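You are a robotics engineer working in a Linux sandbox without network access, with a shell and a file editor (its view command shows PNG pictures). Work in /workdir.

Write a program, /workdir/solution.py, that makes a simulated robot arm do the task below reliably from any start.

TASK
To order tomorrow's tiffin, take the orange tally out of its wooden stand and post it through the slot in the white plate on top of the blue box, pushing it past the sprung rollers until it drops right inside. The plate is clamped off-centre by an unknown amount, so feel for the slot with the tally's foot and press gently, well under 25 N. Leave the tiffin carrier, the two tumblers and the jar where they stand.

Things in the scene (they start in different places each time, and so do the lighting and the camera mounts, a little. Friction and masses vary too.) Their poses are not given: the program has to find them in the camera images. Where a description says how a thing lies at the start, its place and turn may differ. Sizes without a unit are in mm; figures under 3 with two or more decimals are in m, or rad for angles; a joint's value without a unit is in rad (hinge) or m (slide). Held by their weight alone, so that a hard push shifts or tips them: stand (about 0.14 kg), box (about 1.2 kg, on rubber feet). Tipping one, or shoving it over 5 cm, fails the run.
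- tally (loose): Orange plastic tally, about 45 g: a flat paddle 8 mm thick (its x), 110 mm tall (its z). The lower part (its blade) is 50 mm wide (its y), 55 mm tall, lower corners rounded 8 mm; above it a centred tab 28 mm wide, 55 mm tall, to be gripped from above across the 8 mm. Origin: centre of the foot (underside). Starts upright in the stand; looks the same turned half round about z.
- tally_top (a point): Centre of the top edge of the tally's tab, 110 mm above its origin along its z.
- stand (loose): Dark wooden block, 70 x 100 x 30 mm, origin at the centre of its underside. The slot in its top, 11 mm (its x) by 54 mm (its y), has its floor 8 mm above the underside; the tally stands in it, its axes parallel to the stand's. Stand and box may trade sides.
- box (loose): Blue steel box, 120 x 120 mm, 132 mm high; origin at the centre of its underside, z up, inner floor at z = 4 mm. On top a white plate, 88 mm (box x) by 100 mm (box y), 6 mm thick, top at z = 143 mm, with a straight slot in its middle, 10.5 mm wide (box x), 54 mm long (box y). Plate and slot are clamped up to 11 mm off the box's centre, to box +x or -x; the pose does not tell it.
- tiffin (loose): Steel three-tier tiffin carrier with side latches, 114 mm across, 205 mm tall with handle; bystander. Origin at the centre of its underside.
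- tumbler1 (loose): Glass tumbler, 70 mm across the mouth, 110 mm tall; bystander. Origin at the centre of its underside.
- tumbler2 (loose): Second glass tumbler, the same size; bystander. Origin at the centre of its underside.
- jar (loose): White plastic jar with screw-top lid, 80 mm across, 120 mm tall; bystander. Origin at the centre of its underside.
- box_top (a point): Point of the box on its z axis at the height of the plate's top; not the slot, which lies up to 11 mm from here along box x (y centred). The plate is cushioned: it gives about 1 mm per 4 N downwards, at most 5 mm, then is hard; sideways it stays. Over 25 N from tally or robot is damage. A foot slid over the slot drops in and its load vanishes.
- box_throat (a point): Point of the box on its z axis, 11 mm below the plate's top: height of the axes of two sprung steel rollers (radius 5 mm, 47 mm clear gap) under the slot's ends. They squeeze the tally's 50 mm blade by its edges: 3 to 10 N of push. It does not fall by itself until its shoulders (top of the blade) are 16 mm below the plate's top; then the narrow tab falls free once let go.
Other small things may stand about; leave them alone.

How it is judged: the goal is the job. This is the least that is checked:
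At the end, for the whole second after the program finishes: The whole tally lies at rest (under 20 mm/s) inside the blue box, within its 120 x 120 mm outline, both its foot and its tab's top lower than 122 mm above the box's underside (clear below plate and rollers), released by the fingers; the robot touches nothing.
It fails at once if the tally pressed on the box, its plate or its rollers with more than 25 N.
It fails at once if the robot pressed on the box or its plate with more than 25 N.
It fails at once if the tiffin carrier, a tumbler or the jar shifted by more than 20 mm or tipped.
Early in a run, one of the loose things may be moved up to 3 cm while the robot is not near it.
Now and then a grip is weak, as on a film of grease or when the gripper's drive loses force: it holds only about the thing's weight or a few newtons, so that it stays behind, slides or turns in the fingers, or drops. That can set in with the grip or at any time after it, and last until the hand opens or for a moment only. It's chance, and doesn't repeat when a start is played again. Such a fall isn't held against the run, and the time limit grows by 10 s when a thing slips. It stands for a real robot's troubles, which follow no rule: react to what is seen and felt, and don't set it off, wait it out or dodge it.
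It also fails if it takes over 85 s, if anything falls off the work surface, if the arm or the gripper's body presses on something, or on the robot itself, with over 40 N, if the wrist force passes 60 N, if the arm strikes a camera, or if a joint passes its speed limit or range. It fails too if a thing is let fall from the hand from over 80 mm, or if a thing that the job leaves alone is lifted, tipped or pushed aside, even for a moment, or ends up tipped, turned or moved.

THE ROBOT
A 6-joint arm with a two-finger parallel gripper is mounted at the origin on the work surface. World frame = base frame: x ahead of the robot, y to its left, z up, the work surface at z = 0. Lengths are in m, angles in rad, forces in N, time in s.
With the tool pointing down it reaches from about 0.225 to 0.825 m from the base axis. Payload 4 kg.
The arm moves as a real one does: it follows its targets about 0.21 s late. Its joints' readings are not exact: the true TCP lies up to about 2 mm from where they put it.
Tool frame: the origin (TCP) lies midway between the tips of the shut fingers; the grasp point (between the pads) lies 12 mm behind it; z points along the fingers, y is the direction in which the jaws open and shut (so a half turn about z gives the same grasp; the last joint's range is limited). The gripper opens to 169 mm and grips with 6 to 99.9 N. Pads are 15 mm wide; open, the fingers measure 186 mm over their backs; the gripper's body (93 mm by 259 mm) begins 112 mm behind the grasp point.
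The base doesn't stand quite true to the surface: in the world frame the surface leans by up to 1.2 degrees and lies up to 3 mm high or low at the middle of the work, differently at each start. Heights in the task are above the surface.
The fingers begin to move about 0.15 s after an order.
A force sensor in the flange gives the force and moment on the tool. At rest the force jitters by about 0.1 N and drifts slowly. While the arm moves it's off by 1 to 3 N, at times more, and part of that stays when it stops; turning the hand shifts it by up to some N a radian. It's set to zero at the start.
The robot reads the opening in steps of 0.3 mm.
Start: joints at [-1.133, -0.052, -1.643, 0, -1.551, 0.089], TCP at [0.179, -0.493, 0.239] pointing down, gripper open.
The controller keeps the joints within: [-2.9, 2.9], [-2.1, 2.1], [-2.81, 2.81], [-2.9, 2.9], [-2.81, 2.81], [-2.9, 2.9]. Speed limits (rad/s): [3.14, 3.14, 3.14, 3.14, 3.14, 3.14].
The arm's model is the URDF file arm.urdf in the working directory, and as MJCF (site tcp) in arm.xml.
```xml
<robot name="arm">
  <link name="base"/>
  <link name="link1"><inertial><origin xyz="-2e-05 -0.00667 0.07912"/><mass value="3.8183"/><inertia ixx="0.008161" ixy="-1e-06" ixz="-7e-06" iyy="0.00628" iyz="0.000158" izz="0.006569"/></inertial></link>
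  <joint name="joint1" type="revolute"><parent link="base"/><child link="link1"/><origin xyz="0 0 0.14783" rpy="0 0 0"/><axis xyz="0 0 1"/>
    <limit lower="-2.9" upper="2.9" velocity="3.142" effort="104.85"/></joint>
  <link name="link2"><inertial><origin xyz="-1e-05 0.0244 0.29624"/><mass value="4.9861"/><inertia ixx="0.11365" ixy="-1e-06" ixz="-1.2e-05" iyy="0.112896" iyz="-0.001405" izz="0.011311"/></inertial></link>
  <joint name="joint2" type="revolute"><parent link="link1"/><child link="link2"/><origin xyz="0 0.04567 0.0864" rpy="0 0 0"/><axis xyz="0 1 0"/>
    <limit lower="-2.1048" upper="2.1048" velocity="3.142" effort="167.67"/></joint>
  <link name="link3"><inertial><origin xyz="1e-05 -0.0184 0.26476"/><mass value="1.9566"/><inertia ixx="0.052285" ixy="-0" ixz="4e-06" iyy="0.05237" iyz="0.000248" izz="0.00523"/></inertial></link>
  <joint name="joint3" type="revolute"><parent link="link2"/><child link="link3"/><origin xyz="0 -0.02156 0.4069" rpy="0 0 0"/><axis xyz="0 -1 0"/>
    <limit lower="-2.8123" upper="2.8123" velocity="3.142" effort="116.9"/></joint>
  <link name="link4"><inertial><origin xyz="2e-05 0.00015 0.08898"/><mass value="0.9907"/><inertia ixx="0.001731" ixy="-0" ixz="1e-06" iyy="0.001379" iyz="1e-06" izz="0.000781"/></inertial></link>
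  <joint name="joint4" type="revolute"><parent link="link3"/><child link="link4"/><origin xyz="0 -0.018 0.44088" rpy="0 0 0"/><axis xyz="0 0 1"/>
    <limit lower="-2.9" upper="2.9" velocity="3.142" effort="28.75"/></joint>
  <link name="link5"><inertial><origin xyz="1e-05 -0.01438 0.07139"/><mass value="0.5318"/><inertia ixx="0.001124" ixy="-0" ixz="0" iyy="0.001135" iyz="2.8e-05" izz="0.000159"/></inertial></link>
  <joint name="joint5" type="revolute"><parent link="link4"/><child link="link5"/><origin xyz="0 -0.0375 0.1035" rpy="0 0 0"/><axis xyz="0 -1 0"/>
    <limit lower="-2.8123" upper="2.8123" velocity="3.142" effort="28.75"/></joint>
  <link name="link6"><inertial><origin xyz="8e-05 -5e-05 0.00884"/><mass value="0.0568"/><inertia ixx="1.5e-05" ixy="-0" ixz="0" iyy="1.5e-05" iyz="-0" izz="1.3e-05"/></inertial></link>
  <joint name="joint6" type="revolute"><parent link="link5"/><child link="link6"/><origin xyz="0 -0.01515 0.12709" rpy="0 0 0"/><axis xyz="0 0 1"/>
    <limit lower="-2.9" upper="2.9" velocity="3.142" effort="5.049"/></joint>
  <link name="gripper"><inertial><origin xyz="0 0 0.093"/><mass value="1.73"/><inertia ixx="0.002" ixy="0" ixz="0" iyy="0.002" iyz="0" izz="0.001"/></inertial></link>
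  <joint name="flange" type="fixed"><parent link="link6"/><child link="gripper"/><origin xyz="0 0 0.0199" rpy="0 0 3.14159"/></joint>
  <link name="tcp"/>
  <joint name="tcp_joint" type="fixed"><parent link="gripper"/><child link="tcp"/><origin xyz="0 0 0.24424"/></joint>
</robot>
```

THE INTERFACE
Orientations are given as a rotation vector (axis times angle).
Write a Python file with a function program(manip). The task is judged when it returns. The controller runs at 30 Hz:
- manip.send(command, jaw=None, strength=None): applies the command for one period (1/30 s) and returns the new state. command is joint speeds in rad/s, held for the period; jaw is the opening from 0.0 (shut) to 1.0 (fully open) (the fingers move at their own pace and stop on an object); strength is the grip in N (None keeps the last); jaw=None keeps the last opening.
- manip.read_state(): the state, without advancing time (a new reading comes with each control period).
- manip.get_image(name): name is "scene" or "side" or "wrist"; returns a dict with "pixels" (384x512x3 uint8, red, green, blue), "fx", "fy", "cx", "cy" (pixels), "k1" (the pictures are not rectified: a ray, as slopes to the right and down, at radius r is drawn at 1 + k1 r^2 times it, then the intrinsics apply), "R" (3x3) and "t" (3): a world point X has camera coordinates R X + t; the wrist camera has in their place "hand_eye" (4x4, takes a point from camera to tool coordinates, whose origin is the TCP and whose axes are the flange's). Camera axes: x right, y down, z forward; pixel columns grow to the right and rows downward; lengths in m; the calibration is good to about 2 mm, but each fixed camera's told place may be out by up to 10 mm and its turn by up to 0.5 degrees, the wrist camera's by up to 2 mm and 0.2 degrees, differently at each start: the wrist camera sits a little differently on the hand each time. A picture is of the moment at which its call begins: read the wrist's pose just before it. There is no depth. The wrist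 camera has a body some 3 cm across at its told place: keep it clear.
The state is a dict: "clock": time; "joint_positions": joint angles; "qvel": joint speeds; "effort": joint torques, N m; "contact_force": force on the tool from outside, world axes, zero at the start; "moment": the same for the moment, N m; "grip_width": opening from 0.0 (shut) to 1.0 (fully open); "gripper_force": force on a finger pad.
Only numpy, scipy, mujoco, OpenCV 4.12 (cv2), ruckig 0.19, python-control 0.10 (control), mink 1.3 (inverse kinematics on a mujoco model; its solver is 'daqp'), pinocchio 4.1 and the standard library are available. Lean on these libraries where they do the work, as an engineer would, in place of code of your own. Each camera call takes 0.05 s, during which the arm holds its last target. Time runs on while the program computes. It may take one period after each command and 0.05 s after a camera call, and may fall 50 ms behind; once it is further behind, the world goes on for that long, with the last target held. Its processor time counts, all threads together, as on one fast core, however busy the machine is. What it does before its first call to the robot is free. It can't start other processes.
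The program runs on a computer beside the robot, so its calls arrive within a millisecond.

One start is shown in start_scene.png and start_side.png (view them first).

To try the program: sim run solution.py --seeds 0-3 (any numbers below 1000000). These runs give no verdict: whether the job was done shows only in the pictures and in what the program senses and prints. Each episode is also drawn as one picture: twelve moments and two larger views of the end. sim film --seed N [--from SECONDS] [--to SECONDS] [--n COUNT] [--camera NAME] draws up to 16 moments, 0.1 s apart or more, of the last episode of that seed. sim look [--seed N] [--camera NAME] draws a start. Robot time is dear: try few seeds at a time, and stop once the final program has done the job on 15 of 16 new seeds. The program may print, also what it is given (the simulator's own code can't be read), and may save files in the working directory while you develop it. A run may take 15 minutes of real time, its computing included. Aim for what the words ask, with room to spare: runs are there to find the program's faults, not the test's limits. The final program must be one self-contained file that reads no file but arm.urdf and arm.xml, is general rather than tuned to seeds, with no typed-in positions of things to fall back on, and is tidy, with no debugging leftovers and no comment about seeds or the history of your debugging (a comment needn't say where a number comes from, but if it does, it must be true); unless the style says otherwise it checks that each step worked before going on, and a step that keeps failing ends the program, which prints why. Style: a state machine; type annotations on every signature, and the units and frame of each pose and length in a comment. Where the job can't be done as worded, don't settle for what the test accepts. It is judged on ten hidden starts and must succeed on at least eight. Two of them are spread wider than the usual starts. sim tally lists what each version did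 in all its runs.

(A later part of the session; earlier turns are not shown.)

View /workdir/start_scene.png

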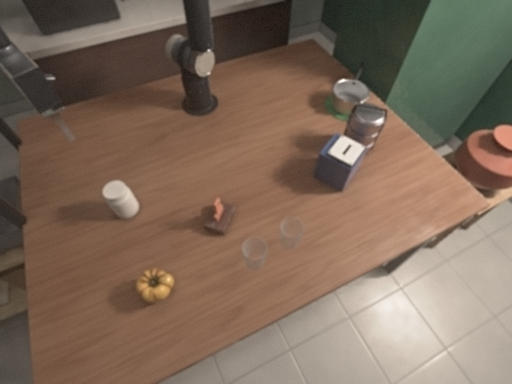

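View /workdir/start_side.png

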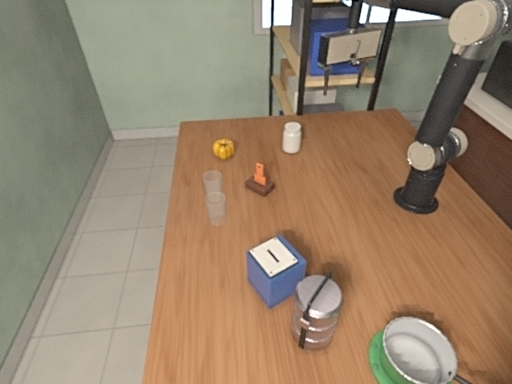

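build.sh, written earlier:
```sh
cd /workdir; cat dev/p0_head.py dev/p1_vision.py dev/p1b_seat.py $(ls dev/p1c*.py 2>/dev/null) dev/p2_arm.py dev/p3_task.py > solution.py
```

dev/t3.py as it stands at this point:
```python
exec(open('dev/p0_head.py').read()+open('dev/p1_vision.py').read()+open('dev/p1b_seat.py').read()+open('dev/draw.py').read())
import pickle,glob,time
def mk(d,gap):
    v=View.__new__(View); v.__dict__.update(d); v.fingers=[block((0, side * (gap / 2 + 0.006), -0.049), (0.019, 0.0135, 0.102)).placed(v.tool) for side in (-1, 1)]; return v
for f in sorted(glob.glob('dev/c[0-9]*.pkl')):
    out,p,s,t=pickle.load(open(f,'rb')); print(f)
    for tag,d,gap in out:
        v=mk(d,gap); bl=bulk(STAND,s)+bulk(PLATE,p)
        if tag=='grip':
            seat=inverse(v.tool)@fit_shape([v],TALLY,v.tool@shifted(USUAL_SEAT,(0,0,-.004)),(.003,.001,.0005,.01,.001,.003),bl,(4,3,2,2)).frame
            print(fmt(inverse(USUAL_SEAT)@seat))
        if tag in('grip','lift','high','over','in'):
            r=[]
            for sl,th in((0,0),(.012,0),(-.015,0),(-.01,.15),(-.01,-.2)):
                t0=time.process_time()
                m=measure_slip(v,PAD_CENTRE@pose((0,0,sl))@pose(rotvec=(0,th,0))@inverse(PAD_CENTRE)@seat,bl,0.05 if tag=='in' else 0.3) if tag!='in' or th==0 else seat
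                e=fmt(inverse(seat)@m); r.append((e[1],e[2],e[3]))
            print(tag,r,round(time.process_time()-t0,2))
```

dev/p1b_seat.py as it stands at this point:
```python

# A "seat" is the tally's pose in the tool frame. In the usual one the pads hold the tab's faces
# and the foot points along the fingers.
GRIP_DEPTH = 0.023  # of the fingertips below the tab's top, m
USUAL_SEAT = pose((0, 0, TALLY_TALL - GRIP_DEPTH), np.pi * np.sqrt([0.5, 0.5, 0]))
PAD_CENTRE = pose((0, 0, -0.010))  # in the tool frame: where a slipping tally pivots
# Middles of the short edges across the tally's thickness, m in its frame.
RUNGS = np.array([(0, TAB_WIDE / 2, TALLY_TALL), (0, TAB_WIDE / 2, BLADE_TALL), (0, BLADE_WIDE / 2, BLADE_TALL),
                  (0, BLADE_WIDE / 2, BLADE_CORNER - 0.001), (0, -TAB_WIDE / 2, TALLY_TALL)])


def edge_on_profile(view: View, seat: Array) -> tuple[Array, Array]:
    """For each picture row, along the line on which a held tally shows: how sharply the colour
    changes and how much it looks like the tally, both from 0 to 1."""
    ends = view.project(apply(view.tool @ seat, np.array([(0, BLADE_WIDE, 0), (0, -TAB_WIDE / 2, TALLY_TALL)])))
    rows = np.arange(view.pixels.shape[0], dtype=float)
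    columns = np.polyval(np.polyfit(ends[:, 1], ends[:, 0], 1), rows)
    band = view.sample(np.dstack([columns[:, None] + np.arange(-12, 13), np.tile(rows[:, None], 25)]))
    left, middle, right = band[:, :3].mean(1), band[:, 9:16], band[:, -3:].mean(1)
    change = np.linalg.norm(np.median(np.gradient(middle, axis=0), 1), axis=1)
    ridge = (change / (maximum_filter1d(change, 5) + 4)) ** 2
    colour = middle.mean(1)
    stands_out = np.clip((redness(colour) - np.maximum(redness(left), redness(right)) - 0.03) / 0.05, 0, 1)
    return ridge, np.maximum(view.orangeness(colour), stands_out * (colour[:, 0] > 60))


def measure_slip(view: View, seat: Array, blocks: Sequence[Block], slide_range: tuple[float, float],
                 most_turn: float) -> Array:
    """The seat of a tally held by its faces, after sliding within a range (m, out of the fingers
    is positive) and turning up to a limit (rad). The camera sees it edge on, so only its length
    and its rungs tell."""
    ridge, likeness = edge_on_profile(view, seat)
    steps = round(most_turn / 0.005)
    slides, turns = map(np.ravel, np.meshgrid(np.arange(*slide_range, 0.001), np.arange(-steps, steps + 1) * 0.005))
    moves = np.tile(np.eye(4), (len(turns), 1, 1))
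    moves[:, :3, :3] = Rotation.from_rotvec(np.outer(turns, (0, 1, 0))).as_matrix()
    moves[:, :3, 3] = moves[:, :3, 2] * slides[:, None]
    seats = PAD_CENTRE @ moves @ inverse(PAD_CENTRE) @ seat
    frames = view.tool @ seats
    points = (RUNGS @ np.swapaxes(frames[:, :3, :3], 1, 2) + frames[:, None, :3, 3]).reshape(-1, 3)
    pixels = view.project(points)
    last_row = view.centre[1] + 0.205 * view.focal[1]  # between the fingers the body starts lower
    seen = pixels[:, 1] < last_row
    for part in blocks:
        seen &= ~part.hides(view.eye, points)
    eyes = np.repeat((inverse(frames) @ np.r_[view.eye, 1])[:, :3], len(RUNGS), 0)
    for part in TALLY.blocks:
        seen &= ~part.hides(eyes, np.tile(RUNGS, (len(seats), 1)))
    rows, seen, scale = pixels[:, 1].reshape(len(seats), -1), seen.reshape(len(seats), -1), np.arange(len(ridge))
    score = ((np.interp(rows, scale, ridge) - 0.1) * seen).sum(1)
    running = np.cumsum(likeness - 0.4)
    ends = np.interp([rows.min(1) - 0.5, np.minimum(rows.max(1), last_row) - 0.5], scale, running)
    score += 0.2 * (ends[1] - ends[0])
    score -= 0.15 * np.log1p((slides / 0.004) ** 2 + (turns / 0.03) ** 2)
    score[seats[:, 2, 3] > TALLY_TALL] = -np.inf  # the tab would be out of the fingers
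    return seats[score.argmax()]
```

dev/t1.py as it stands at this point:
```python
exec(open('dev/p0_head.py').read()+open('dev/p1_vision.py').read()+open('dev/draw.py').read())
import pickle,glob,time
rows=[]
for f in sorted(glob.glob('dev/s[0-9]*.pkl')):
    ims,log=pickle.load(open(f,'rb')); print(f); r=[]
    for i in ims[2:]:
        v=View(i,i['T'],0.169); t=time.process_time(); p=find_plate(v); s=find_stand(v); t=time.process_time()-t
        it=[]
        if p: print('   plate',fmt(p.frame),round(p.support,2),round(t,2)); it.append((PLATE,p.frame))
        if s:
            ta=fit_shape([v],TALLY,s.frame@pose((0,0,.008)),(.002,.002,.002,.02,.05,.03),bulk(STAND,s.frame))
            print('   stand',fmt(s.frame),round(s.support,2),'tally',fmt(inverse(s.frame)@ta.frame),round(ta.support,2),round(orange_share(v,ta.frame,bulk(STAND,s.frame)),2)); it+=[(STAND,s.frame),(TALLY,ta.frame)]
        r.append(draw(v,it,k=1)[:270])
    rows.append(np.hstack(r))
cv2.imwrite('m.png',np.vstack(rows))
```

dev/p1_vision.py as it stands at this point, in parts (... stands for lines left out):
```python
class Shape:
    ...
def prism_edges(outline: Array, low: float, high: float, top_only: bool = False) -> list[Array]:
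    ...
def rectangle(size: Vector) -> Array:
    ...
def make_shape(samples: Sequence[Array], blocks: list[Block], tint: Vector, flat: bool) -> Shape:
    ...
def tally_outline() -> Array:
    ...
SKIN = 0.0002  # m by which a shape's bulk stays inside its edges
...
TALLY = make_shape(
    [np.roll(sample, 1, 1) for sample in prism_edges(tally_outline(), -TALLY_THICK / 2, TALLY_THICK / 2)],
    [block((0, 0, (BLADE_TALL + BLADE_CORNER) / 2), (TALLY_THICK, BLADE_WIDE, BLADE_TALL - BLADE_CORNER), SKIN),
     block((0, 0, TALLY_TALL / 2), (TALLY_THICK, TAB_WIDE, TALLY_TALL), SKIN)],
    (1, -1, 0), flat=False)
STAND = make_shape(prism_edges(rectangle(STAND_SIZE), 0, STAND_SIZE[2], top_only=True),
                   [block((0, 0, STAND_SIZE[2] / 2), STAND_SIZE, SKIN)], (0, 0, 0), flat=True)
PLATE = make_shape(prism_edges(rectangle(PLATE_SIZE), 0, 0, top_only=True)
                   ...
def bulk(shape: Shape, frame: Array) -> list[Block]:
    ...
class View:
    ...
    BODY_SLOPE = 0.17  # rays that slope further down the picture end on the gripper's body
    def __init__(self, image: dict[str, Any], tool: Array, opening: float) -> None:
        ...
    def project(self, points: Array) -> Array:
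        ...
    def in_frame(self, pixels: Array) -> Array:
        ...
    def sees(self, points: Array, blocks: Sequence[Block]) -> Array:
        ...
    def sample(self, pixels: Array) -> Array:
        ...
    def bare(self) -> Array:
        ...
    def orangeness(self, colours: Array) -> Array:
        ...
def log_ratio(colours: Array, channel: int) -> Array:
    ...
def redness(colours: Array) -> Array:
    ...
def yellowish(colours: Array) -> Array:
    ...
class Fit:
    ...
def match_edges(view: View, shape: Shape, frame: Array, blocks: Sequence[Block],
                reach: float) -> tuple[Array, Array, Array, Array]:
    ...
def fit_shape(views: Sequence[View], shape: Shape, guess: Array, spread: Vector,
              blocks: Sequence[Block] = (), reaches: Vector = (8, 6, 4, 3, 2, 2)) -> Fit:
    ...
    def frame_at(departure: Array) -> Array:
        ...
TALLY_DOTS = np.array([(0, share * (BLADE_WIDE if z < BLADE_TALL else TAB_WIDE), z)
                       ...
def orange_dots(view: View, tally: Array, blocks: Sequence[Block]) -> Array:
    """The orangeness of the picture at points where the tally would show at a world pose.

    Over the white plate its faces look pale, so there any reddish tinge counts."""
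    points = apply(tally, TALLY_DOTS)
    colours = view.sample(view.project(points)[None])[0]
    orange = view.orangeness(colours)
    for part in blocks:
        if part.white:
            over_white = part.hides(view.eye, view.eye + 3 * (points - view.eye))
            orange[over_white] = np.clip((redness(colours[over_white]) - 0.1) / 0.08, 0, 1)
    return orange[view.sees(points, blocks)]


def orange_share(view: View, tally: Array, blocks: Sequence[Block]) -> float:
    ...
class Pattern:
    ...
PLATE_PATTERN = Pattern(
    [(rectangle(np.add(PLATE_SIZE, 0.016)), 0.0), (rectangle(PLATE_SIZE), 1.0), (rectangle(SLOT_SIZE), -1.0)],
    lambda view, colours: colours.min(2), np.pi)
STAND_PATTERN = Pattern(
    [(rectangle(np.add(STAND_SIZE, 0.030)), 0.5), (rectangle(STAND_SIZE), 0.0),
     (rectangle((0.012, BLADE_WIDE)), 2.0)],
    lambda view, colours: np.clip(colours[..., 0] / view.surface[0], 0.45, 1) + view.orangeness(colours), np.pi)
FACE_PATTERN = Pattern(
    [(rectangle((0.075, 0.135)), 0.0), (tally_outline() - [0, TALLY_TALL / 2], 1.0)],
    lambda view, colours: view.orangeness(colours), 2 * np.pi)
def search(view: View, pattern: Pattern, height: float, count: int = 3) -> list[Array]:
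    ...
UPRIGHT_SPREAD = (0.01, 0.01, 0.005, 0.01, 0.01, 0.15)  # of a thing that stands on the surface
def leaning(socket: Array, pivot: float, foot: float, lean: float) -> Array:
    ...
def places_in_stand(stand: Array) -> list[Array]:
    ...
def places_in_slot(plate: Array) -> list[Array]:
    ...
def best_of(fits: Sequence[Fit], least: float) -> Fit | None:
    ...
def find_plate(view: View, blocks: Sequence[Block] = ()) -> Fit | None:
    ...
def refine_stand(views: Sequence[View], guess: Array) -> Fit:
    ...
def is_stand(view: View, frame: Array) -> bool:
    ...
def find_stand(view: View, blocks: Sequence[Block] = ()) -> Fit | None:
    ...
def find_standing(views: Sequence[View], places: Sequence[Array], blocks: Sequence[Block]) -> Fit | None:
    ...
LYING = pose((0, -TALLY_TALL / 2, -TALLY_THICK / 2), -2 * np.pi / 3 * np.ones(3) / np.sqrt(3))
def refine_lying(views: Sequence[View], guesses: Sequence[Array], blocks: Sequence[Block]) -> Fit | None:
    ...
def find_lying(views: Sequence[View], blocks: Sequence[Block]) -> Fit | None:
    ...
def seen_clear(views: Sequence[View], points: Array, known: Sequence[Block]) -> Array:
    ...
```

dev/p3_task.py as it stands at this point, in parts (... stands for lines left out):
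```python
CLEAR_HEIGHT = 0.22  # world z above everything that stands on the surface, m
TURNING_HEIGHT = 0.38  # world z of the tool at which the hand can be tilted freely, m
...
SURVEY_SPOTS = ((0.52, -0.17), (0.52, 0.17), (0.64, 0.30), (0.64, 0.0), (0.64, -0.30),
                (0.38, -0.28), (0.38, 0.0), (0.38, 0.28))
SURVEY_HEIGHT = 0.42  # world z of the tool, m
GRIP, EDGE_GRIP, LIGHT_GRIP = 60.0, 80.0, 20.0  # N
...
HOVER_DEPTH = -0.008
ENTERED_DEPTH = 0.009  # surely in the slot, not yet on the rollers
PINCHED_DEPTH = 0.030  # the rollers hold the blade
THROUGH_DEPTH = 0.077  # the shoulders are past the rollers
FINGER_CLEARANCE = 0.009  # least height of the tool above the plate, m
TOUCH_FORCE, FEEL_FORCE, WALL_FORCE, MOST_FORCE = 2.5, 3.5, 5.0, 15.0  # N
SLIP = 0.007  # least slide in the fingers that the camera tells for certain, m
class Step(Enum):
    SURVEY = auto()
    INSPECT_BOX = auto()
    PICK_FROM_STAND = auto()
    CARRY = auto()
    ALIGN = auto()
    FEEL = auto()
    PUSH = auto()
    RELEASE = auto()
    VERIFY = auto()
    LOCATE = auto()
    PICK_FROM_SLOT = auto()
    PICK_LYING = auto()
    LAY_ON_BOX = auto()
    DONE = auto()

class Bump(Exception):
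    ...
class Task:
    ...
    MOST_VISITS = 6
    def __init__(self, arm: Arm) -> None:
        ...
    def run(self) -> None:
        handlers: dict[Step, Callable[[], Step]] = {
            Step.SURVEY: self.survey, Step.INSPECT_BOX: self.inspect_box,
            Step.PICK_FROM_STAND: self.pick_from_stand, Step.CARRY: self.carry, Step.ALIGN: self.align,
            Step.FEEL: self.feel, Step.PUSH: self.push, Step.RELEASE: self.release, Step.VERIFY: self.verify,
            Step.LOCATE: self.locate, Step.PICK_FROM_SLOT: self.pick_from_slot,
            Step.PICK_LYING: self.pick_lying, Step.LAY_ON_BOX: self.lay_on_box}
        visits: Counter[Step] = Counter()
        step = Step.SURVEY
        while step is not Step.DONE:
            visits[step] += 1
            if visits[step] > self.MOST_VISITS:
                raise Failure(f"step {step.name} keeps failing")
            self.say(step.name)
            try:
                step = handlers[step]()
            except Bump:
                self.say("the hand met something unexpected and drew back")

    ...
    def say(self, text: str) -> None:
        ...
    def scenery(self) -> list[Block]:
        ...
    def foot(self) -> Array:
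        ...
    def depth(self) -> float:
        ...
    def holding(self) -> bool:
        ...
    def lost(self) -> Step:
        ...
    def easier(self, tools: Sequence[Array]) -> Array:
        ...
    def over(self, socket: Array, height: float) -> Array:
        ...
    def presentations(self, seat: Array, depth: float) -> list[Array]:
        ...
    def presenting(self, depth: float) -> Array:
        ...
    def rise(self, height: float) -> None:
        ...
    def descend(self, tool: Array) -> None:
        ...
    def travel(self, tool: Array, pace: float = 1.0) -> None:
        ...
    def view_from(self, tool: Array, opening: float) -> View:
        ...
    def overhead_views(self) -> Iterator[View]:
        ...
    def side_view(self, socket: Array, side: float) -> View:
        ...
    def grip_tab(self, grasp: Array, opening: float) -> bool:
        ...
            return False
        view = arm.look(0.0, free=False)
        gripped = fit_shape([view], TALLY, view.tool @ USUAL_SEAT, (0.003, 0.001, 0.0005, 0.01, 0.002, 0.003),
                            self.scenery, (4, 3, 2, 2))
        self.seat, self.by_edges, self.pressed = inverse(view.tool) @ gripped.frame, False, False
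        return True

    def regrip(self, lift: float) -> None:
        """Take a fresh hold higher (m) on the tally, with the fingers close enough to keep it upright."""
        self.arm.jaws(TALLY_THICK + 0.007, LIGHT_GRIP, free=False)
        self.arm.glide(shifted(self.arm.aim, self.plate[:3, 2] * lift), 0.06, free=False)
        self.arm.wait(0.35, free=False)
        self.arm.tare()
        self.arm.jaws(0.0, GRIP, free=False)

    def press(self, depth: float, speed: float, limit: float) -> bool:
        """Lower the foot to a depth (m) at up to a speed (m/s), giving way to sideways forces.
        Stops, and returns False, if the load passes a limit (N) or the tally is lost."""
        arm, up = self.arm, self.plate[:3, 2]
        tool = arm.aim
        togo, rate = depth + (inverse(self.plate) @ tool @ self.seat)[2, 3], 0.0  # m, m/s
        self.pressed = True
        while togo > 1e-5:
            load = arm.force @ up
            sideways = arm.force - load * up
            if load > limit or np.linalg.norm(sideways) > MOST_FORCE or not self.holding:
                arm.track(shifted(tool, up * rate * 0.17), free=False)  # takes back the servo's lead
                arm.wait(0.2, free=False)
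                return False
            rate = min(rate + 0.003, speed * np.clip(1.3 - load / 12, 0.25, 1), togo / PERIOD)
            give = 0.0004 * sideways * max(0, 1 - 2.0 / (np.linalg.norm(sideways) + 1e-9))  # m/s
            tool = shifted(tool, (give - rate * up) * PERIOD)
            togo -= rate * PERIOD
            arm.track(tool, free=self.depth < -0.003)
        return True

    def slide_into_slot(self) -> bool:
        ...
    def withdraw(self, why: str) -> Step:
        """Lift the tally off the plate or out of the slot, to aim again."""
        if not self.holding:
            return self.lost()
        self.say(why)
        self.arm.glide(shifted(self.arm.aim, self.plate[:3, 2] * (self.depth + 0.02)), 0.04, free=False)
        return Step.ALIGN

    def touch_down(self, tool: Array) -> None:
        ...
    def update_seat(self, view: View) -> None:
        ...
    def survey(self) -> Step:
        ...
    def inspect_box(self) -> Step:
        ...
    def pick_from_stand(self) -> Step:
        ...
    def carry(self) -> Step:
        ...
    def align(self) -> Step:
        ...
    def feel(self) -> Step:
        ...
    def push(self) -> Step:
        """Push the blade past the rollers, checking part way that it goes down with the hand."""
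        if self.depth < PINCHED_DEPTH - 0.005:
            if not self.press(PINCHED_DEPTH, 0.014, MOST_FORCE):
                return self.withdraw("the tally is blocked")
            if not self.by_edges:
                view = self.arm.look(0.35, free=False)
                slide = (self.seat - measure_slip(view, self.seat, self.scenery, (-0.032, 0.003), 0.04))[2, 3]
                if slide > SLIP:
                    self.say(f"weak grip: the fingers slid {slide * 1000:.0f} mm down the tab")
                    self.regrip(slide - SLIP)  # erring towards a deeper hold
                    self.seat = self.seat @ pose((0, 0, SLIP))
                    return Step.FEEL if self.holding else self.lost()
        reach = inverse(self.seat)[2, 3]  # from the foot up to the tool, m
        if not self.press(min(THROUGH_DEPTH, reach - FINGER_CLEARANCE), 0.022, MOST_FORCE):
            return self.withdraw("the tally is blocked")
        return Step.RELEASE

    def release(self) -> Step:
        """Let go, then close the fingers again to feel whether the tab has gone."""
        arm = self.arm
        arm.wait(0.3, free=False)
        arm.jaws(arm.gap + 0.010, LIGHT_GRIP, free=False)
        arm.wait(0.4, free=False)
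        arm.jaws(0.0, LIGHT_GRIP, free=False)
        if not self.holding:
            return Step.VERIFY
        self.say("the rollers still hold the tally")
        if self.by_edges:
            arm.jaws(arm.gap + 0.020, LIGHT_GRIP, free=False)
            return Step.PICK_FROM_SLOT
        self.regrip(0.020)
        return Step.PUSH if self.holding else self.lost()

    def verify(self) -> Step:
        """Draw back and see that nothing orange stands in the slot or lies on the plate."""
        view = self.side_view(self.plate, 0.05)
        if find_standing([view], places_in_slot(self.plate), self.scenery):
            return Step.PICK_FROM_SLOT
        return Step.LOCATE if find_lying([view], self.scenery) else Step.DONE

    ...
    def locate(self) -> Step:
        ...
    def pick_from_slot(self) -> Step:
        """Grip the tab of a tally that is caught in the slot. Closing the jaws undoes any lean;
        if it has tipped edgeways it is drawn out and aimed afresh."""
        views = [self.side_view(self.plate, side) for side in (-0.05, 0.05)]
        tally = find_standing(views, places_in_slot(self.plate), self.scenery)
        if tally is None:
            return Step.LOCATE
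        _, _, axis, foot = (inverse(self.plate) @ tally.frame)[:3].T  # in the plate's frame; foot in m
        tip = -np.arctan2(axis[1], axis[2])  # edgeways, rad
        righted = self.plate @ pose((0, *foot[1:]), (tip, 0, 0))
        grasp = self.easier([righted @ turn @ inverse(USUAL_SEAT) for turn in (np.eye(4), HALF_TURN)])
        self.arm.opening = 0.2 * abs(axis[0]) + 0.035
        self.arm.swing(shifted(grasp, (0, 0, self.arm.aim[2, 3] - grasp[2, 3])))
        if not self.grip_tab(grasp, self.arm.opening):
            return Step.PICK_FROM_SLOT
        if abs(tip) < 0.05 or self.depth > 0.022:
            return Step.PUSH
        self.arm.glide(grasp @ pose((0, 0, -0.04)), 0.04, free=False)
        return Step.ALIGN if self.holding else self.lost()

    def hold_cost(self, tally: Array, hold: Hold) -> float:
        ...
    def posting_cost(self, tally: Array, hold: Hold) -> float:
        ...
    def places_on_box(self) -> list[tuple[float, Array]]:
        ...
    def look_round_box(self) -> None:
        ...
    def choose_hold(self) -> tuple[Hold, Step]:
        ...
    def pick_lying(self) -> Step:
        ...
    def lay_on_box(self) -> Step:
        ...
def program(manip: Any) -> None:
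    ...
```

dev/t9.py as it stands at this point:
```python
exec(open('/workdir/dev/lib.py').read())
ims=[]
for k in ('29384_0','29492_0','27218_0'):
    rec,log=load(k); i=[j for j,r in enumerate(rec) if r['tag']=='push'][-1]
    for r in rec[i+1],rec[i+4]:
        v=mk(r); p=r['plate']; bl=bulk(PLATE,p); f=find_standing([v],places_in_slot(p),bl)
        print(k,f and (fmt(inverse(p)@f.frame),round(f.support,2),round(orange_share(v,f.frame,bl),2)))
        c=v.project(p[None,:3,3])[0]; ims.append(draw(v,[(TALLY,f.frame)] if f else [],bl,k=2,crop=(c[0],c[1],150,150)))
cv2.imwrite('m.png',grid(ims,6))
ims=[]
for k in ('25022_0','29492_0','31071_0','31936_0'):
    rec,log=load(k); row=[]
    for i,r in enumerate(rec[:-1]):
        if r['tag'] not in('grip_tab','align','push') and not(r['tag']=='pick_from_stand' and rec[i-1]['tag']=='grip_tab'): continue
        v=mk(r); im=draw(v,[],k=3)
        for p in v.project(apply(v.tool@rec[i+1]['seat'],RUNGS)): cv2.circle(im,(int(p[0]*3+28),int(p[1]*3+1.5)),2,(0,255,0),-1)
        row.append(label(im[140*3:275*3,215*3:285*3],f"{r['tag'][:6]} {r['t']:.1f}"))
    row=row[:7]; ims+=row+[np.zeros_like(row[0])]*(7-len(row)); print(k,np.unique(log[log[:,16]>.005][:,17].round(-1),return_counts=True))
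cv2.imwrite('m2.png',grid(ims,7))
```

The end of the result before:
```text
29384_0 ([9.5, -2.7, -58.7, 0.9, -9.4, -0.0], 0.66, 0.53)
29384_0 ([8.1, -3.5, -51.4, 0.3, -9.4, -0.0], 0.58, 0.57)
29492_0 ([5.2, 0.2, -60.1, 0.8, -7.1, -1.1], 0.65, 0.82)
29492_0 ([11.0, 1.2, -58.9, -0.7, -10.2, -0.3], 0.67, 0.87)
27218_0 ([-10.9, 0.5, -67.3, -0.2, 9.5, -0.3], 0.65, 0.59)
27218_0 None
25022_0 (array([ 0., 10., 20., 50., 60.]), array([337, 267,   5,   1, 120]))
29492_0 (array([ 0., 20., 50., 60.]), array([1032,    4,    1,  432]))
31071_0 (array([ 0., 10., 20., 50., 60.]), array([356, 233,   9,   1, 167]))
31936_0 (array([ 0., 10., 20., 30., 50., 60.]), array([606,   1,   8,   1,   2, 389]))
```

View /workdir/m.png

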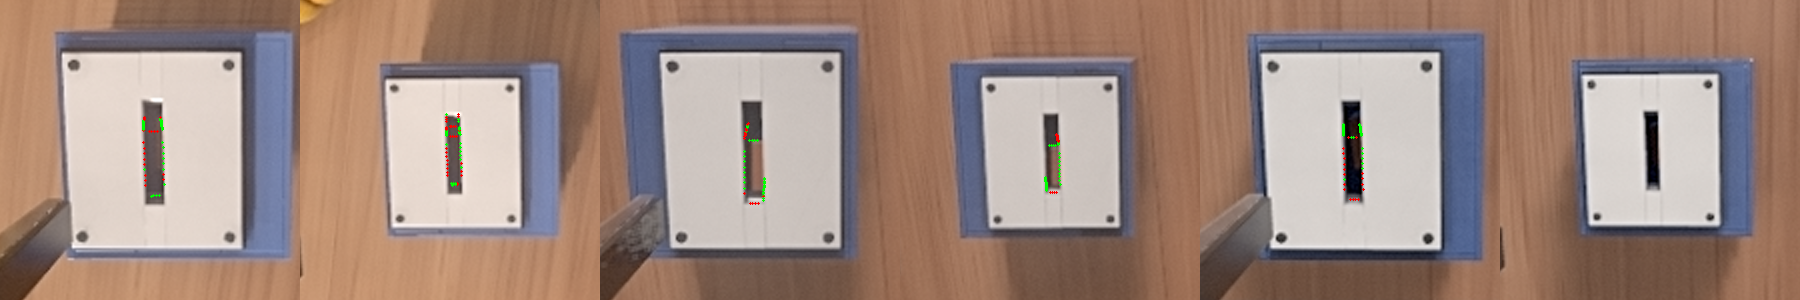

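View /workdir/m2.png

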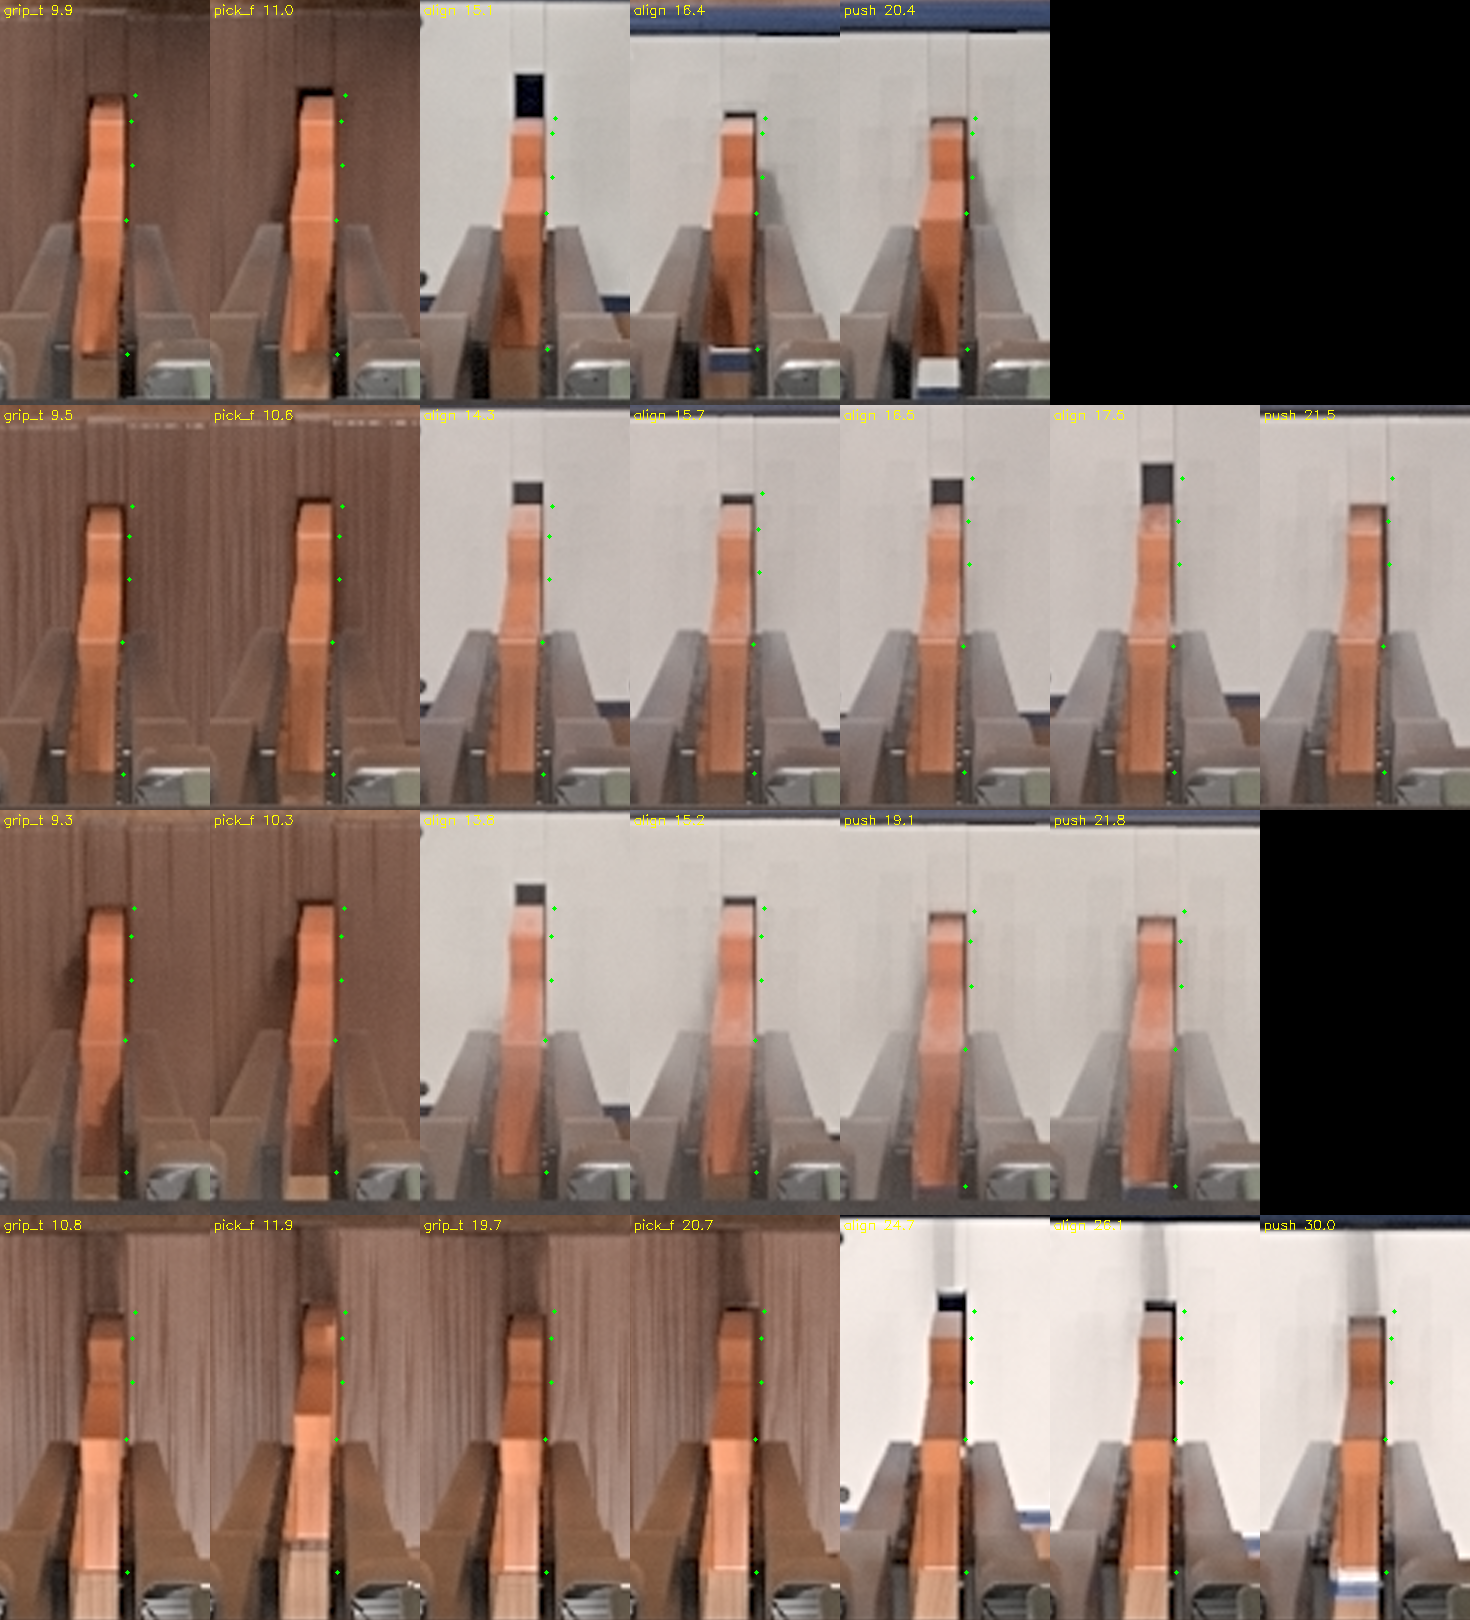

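```bash
cd /workdir; python3 - <<'E'
s=open('dev/p1b_seat.py').read()
s=s.replace("""    return ridge, np.maximum(view.orangeness(colour), stands_out * (colour[:, 0] > 60))""",
"""    bright = colour[:, 0] > 0.7 * np.minimum(left[:, 0], right[:, 0])  # unlike the slot
    return ridge, np.maximum(view.orangeness(colour), stands_out * bright)""")
open('dev/p1b_seat.py','w').write(s)
s=open('dev/p1_vision.py').read()
s=s.replace("""    Over the white plate its faces look pale, so there any reddish tinge counts.\"\"\"""","""    Over the white plate its faces look pale, so there any reddish tinge counts. Points over the
    slot are left out, for it can look reddish too.\"\"\"""")
s=s.replace("""    orange = view.orangeness(colours)
    for part in blocks:
        if part.white:
            over_white = part.hides(view.eye, view.eye + 3 * (points - view.eye))
            orange[over_white] = np.clip((redness(colours[over_white]) - 0.1) / 0.08, 0, 1)
    return orange[view.sees(points, blocks)]
""","""    orange, telling = view.orangeness(colours), view.sees(points, blocks)
    beyond = view.eye + 3 * (points - view.eye)
    for plate in (part for part in blocks if part.white):
        over_white = plate.hides(view.eye, beyond)
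        orange[over_white] = np.clip((redness(colours[over_white]) - 0.1) / 0.08, 0, 1)
        telling &= ~block((0, 0, 0), (*SLOT_SIZE, PLATE_SIZE[2]), -0.001).placed(plate.frame).hides(view.eye, beyond)
    return orange[telling]
""")
open('dev/p1_vision.py','w').write(s)

s=open('dev/p3_task.py').read()
a=s.index("    def regrip("); b=s.index("    def press(")
s=s[:a]+'''    def regrip(self, lift: float) -> None:
        """Take a fresh hold, in place or higher (m), with the fingers kept close to the tally."""
        arm = self.arm
        arm.opening = TALLY_THICK + 0.007
        arm.wait(0.3, free=False)
        if lift > 0:
            arm.glide(shifted(arm.aim, self.plate[:3, 2] * lift), 0.06, free=False)
            arm.wait(0.35, free=False)
        arm.jaws(0.0, GRIP, free=False)

'''+s[b:]
s=s.replace("""                slide = (self.seat - measure_slip(view, self.seat, self.scenery, (-0.032, 0.003), 0.04))[2, 3]
                if slide > SLIP:
                    self.say(f"weak grip: the fingers slid {slide * 1000:.0f} mm down the tab")
                    self.regrip(slide - SLIP)  # erring towards a deeper hold
                    self.seat = self.seat @ pose((0, 0, SLIP))
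                    return Step.FEEL if self.holding else self.lost()
""","""                slide = (self.seat - measure_slip(view, self.seat, self.scenery, (-0.032, 0.003), 0.04))[2, 3]
                if slide > SLIP:
                    self.say(f"weak grip: the fingers slid {slide * 1000:.0f} mm down the tab")
                    self.seat = self.seat @ pose((0, 0, slide))
                    return Step.REGRIP
""")
s=s.replace('''    def release(self)''','''    def renew_grip(self) -> Step:
        """Open and close on a tally that slid in the fingers, and see whether it tipped meanwhile."""
        self.regrip(0.0)
        if not self.holding:
            return self.lost()
        seat = measure_slip(self.arm.look(0.0, free=False), self.seat, self.scenery, (-0.01, 0.01), 0.45)
        if self.depth < PINCHED_DEPTH - 0.008 and np.linalg.norm(turn_between(self.seat, seat)) > 0.1:
            self.seat = seat
            return self.withdraw("the tally has tipped on the rollers")
        return Step.FEEL

    def release(self)''')
s=s.replace("    RELEASE = auto()\n","    REGRIP = auto()\n    RELEASE = auto()\n").replace("Step.PUSH: self.push, Step.RELEASE: self.release, Step.VERIFY: self.verify,\n            ","Step.PUSH: self.push, Step.REGRIP: self.renew_grip,\n            Step.RELEASE: self.release, Step.VERIFY: self.verify,\n            ")
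s=s.replace("""        self.arm.glide(shifted(self.arm.aim, self.plate[:3, 2] * (self.depth + 0.02)), 0.04, free=False)
        return Step.ALIGN
""","""        along = (self.arm.aim @ self.seat)[:3, 2]
        self.arm.glide(shifted(self.arm.aim, along * (self.depth + 0.025)), 0.04, free=False)
        return Step.ALIGN
""")
s=s.replace("""        self.arm.glide(grasp @ pose((0, 0, -0.04)), 0.04, free=False)
        return Step.ALIGN if self.holding else self.lost()
""","""        return self.withdraw("the tally has tipped on the rollers")
""").replace("abs(tip) < 0.05 or self.depth > 0.022","abs(tip) < 0.05 or self.depth > PINCHED_DEPTH - 0.008")
s=s.replace("""        view = self.side_view(self.plate, 0.05)
        if find_standing([view], places_in_slot(self.plate), self.scenery):
            return Step.PICK_FROM_SLOT
        return Step.LOCATE if find_lying([view], self.scenery) else Step.DONE
""","""        views = [self.side_view(self.plate, side) for side in (0.05, -0.05)]
        if find_standing(views, places_in_slot(self.plate), self.scenery):
            return Step.PICK_FROM_SLOT
        lying = find_lying(views, self.scenery)
        return Step.LOCATE if lying and lying.frame[2, 3] > self.plate[2, 3] - 0.01 else Step.DONE
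""")
open('dev/p3_task.py','w').write(s)
E
sh dev/build.sh; cat > dev/t9.py <<'E'
exec(open('/workdir/dev/lib.py').read())
for k in keys():
    rec,log=load(k); out=[]
    ii=[j for j,r in enumerate(rec) if r['tag']=='align']
    if not ii: continue
    s0=rec[ii[0]]['seat']
    for r in rec[ii[0]:]:
        if r['tag']=='align': m=measure_slip(mk(r),s0,(),(-.005,.025),.3); out.append(((m-s0)[[0,2],3]*1000).round().astype(int).tolist())
        elif r['tag']=='push':
            m=measure_slip(mk(r),s0,bulk(PLATE,r['plate']),(-.032,.003),.04); out.append(('p',round((m-s0)[2,3]*1000)))
            m=measure_slip(mk(r),s0,bulk(PLATE,r['plate']),(-.01,.01),.45); out.append(('turn',round(np.linalg.norm(turn_between(m,s0)),2))); break
        else: break
    i=[j for j,r in enumerate(rec) if r['tag']=='push']; ph=[]
    if i:
      for r in rec[i[-1]+1:][:4]:
        v=mk(r); p=r['plate']; f=find_standing([v],places_in_slot(p),bulk(PLATE,p)); ph.append(f and round(f.support,2))
    print(k,out,ph)
for k,t0 in (('29869_1',20.3),('29869_0',22),('28691_0',34)):
    rec,log=load(k); R=[r for r in rec if r['t']>t0][:2]; vs=[mk(r) for r in R]; p=R[0]['plate']; bl=bulk(PLATE,p)
    f=find_standing(vs,places_in_slot(p),bl); print(f and (fmt(inverse(p)@f.frame),f.support))
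for k in ('25022_0','31071_0'):
    rec,log=load(k); print([(round(l[0],1),round(l[17],1)) for l in log[(log[:,0]>9)][::15].tolist()])
E
OMP_NUM_THREADS=1 python3 dev/t9.py
```

```text
26987_0 [[0, -1], [1, 4], ('p', -1), ('turn', np.float64(0.0))] [None]
28749_0 [[0, -4], [0, -4], ('p', -2), ('turn', np.float64(0.01))] [None]
31845_0 [[0, 0], [0, 0], ('p', -2), ('turn', np.float64(0.01))] [None]
33561_0 [[0, -1], [0, -2], ('p', -1), ('turn', np.float64(0.0))] [None]
29309_0 [[1, -4], [1, -4], ('p', -5), ('turn', np.float64(0.0))] [None]
30758_0 [[-1, 3], [-1, 2], ('p', 2), ('turn', np.float64(0.01))] [None]
31686_0 [[0, 0], [0, 0], ('p', 1), ('turn', np.float64(0.0))] [None]
28691_0 [[4, 11], [4, 11], ('p', -3), ('turn', np.float64(0.01))] [0.76, 0.69, None, 0.88]
29869_0 [[0, -1], [0, -2]] []
29279_0 [[0, -2]] []
28691_1 [[-12, 8], [-13, 9], [-12, 9], ('p', 0), ('turn', np.float64(0.13))] [None]
29869_1 [[0, 0], [0, 0]] []
31065_0 [[-1, 1], [0, 2]] []
29869_2 [[0, 0], [0, 0]] [None]
29844_0 [[0, 0], [0, 0]] []
32729_0 [[1, -4], [1, -4], ('p', -4), ('turn', np.float64(0.0))] [None]
30612_0 [[0, 1], [0, 1], ('p', 0), ('turn', np.float64(0.0))] [None]
25022_0 [[-8, 1], [-8, 0], ('p', -3), ('turn', np.float64(0.09))] [None]
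27381_0 [[0, -5], [0, -5], ('p', -5), ('turn', np.float64(0.01))] [None]
31071_0 [[1, -3], [1, -3], ('p', -10), ('turn', np.float64(0.0))] [None]
29384_0 [[0, 2], [0, 2], ('p', 2), ('turn', np.float64(0.0))] [None, None, None, None]
30279_0 [[0, -1], [0, 0], ('p', 0), ('turn', np.float64(0.0))] [None]
29492_0 [[0, -2], [4, 1], [0, -2], [0, 0], ('p', 0), ('turn', np.float64(0.01))] [None, None, None, None]
25259_0 [[0, -1], [0, -1], ('p', -1), ('turn', np.float64(0.02))] [None]
26045_0 [[1, 1], [0, 1], ('p', 2), ('turn', np.float64(0.01))] [None]
31936_0 [[0, 1], [0, 1], ('p', 0), ('turn', np.float64(0.06))] [None]
27218_0 [[-1, 0], [-1, 0], ('p', 1), ('turn', np.float64(0.02))] [None, None, None, None]
([-0.0, 7.3, -17.5, 23.5, -0.4, -0.3], 0.8218181818181818)
([-1.4, 1.0, -14.4, 2.6, -0.1, -0.2], 0.8048780487804879)
([3.4, -5.5, -15.3, -21.2, -19.0, 1.4], 0.9539170506912442)
[(9.0, 0.0), (9.5, 0.0), (10.1, 60.0), (10.6, 8.4), (11.1, 6.4), (11.6, 6.4), (12.1, 6.4), (12.6, 6.4), (13.1, 6.4), (13.6, 6.4), (14.1, 6.4), (14.6, 6.4), (15.2, 6.4), (15.7, 6.4), (16.2, 6.4), (16.7, 6.4), (17.2, 6.4), (17.7, 6.4), (18.2, 6.4), (18.7, 6.4), (19.2, 6.4), (19.7, 60.0), (20.2, 60.0), (20.8, 60.0), (21.3, 60.0), (21.8, 60.0), (22.3, 60.0), (22.8, 60.0), (23.3, 0.0), (23.8, 0.0), (24.3, 0.0), (24.8, 0.0), (25.3, 0.0), (25.8, 0.0), (26.3, 0.0)]
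[(9.0, 0.0), (9.6, 60.0), (10.1, 60.0), (10.6, 12.9), (11.1, 12.9), (11.6, 12.9), (12.1, 12.9), (12.6, 12.9), (13.1, 12.9), (13.6, 12.9), (14.2, 12.9), (14.7, 12.9), (15.2, 12.9), (15.7, 12.9), (16.2, 12.9), (16.7, 12.9), (17.2, 12.9), (17.7, 12.9), (18.2, 12.9), (18.7, 60.0), (19.3, 20.0), (19.8, 0.0), (20.3, 0.0), (20.8, 60.0), (21.3, 60.0), (21.8, 60.0), (22.3, 60.0), (22.8, 60.0), (23.3, 60.0), (23.8, 60.0), (24.3, 0.0), (24.8, 0.0), (25.3, 0.0), (25.8, 0.0), (26.3, 0.0), (26.8, 0.0), (27.3, 0.0)]
```

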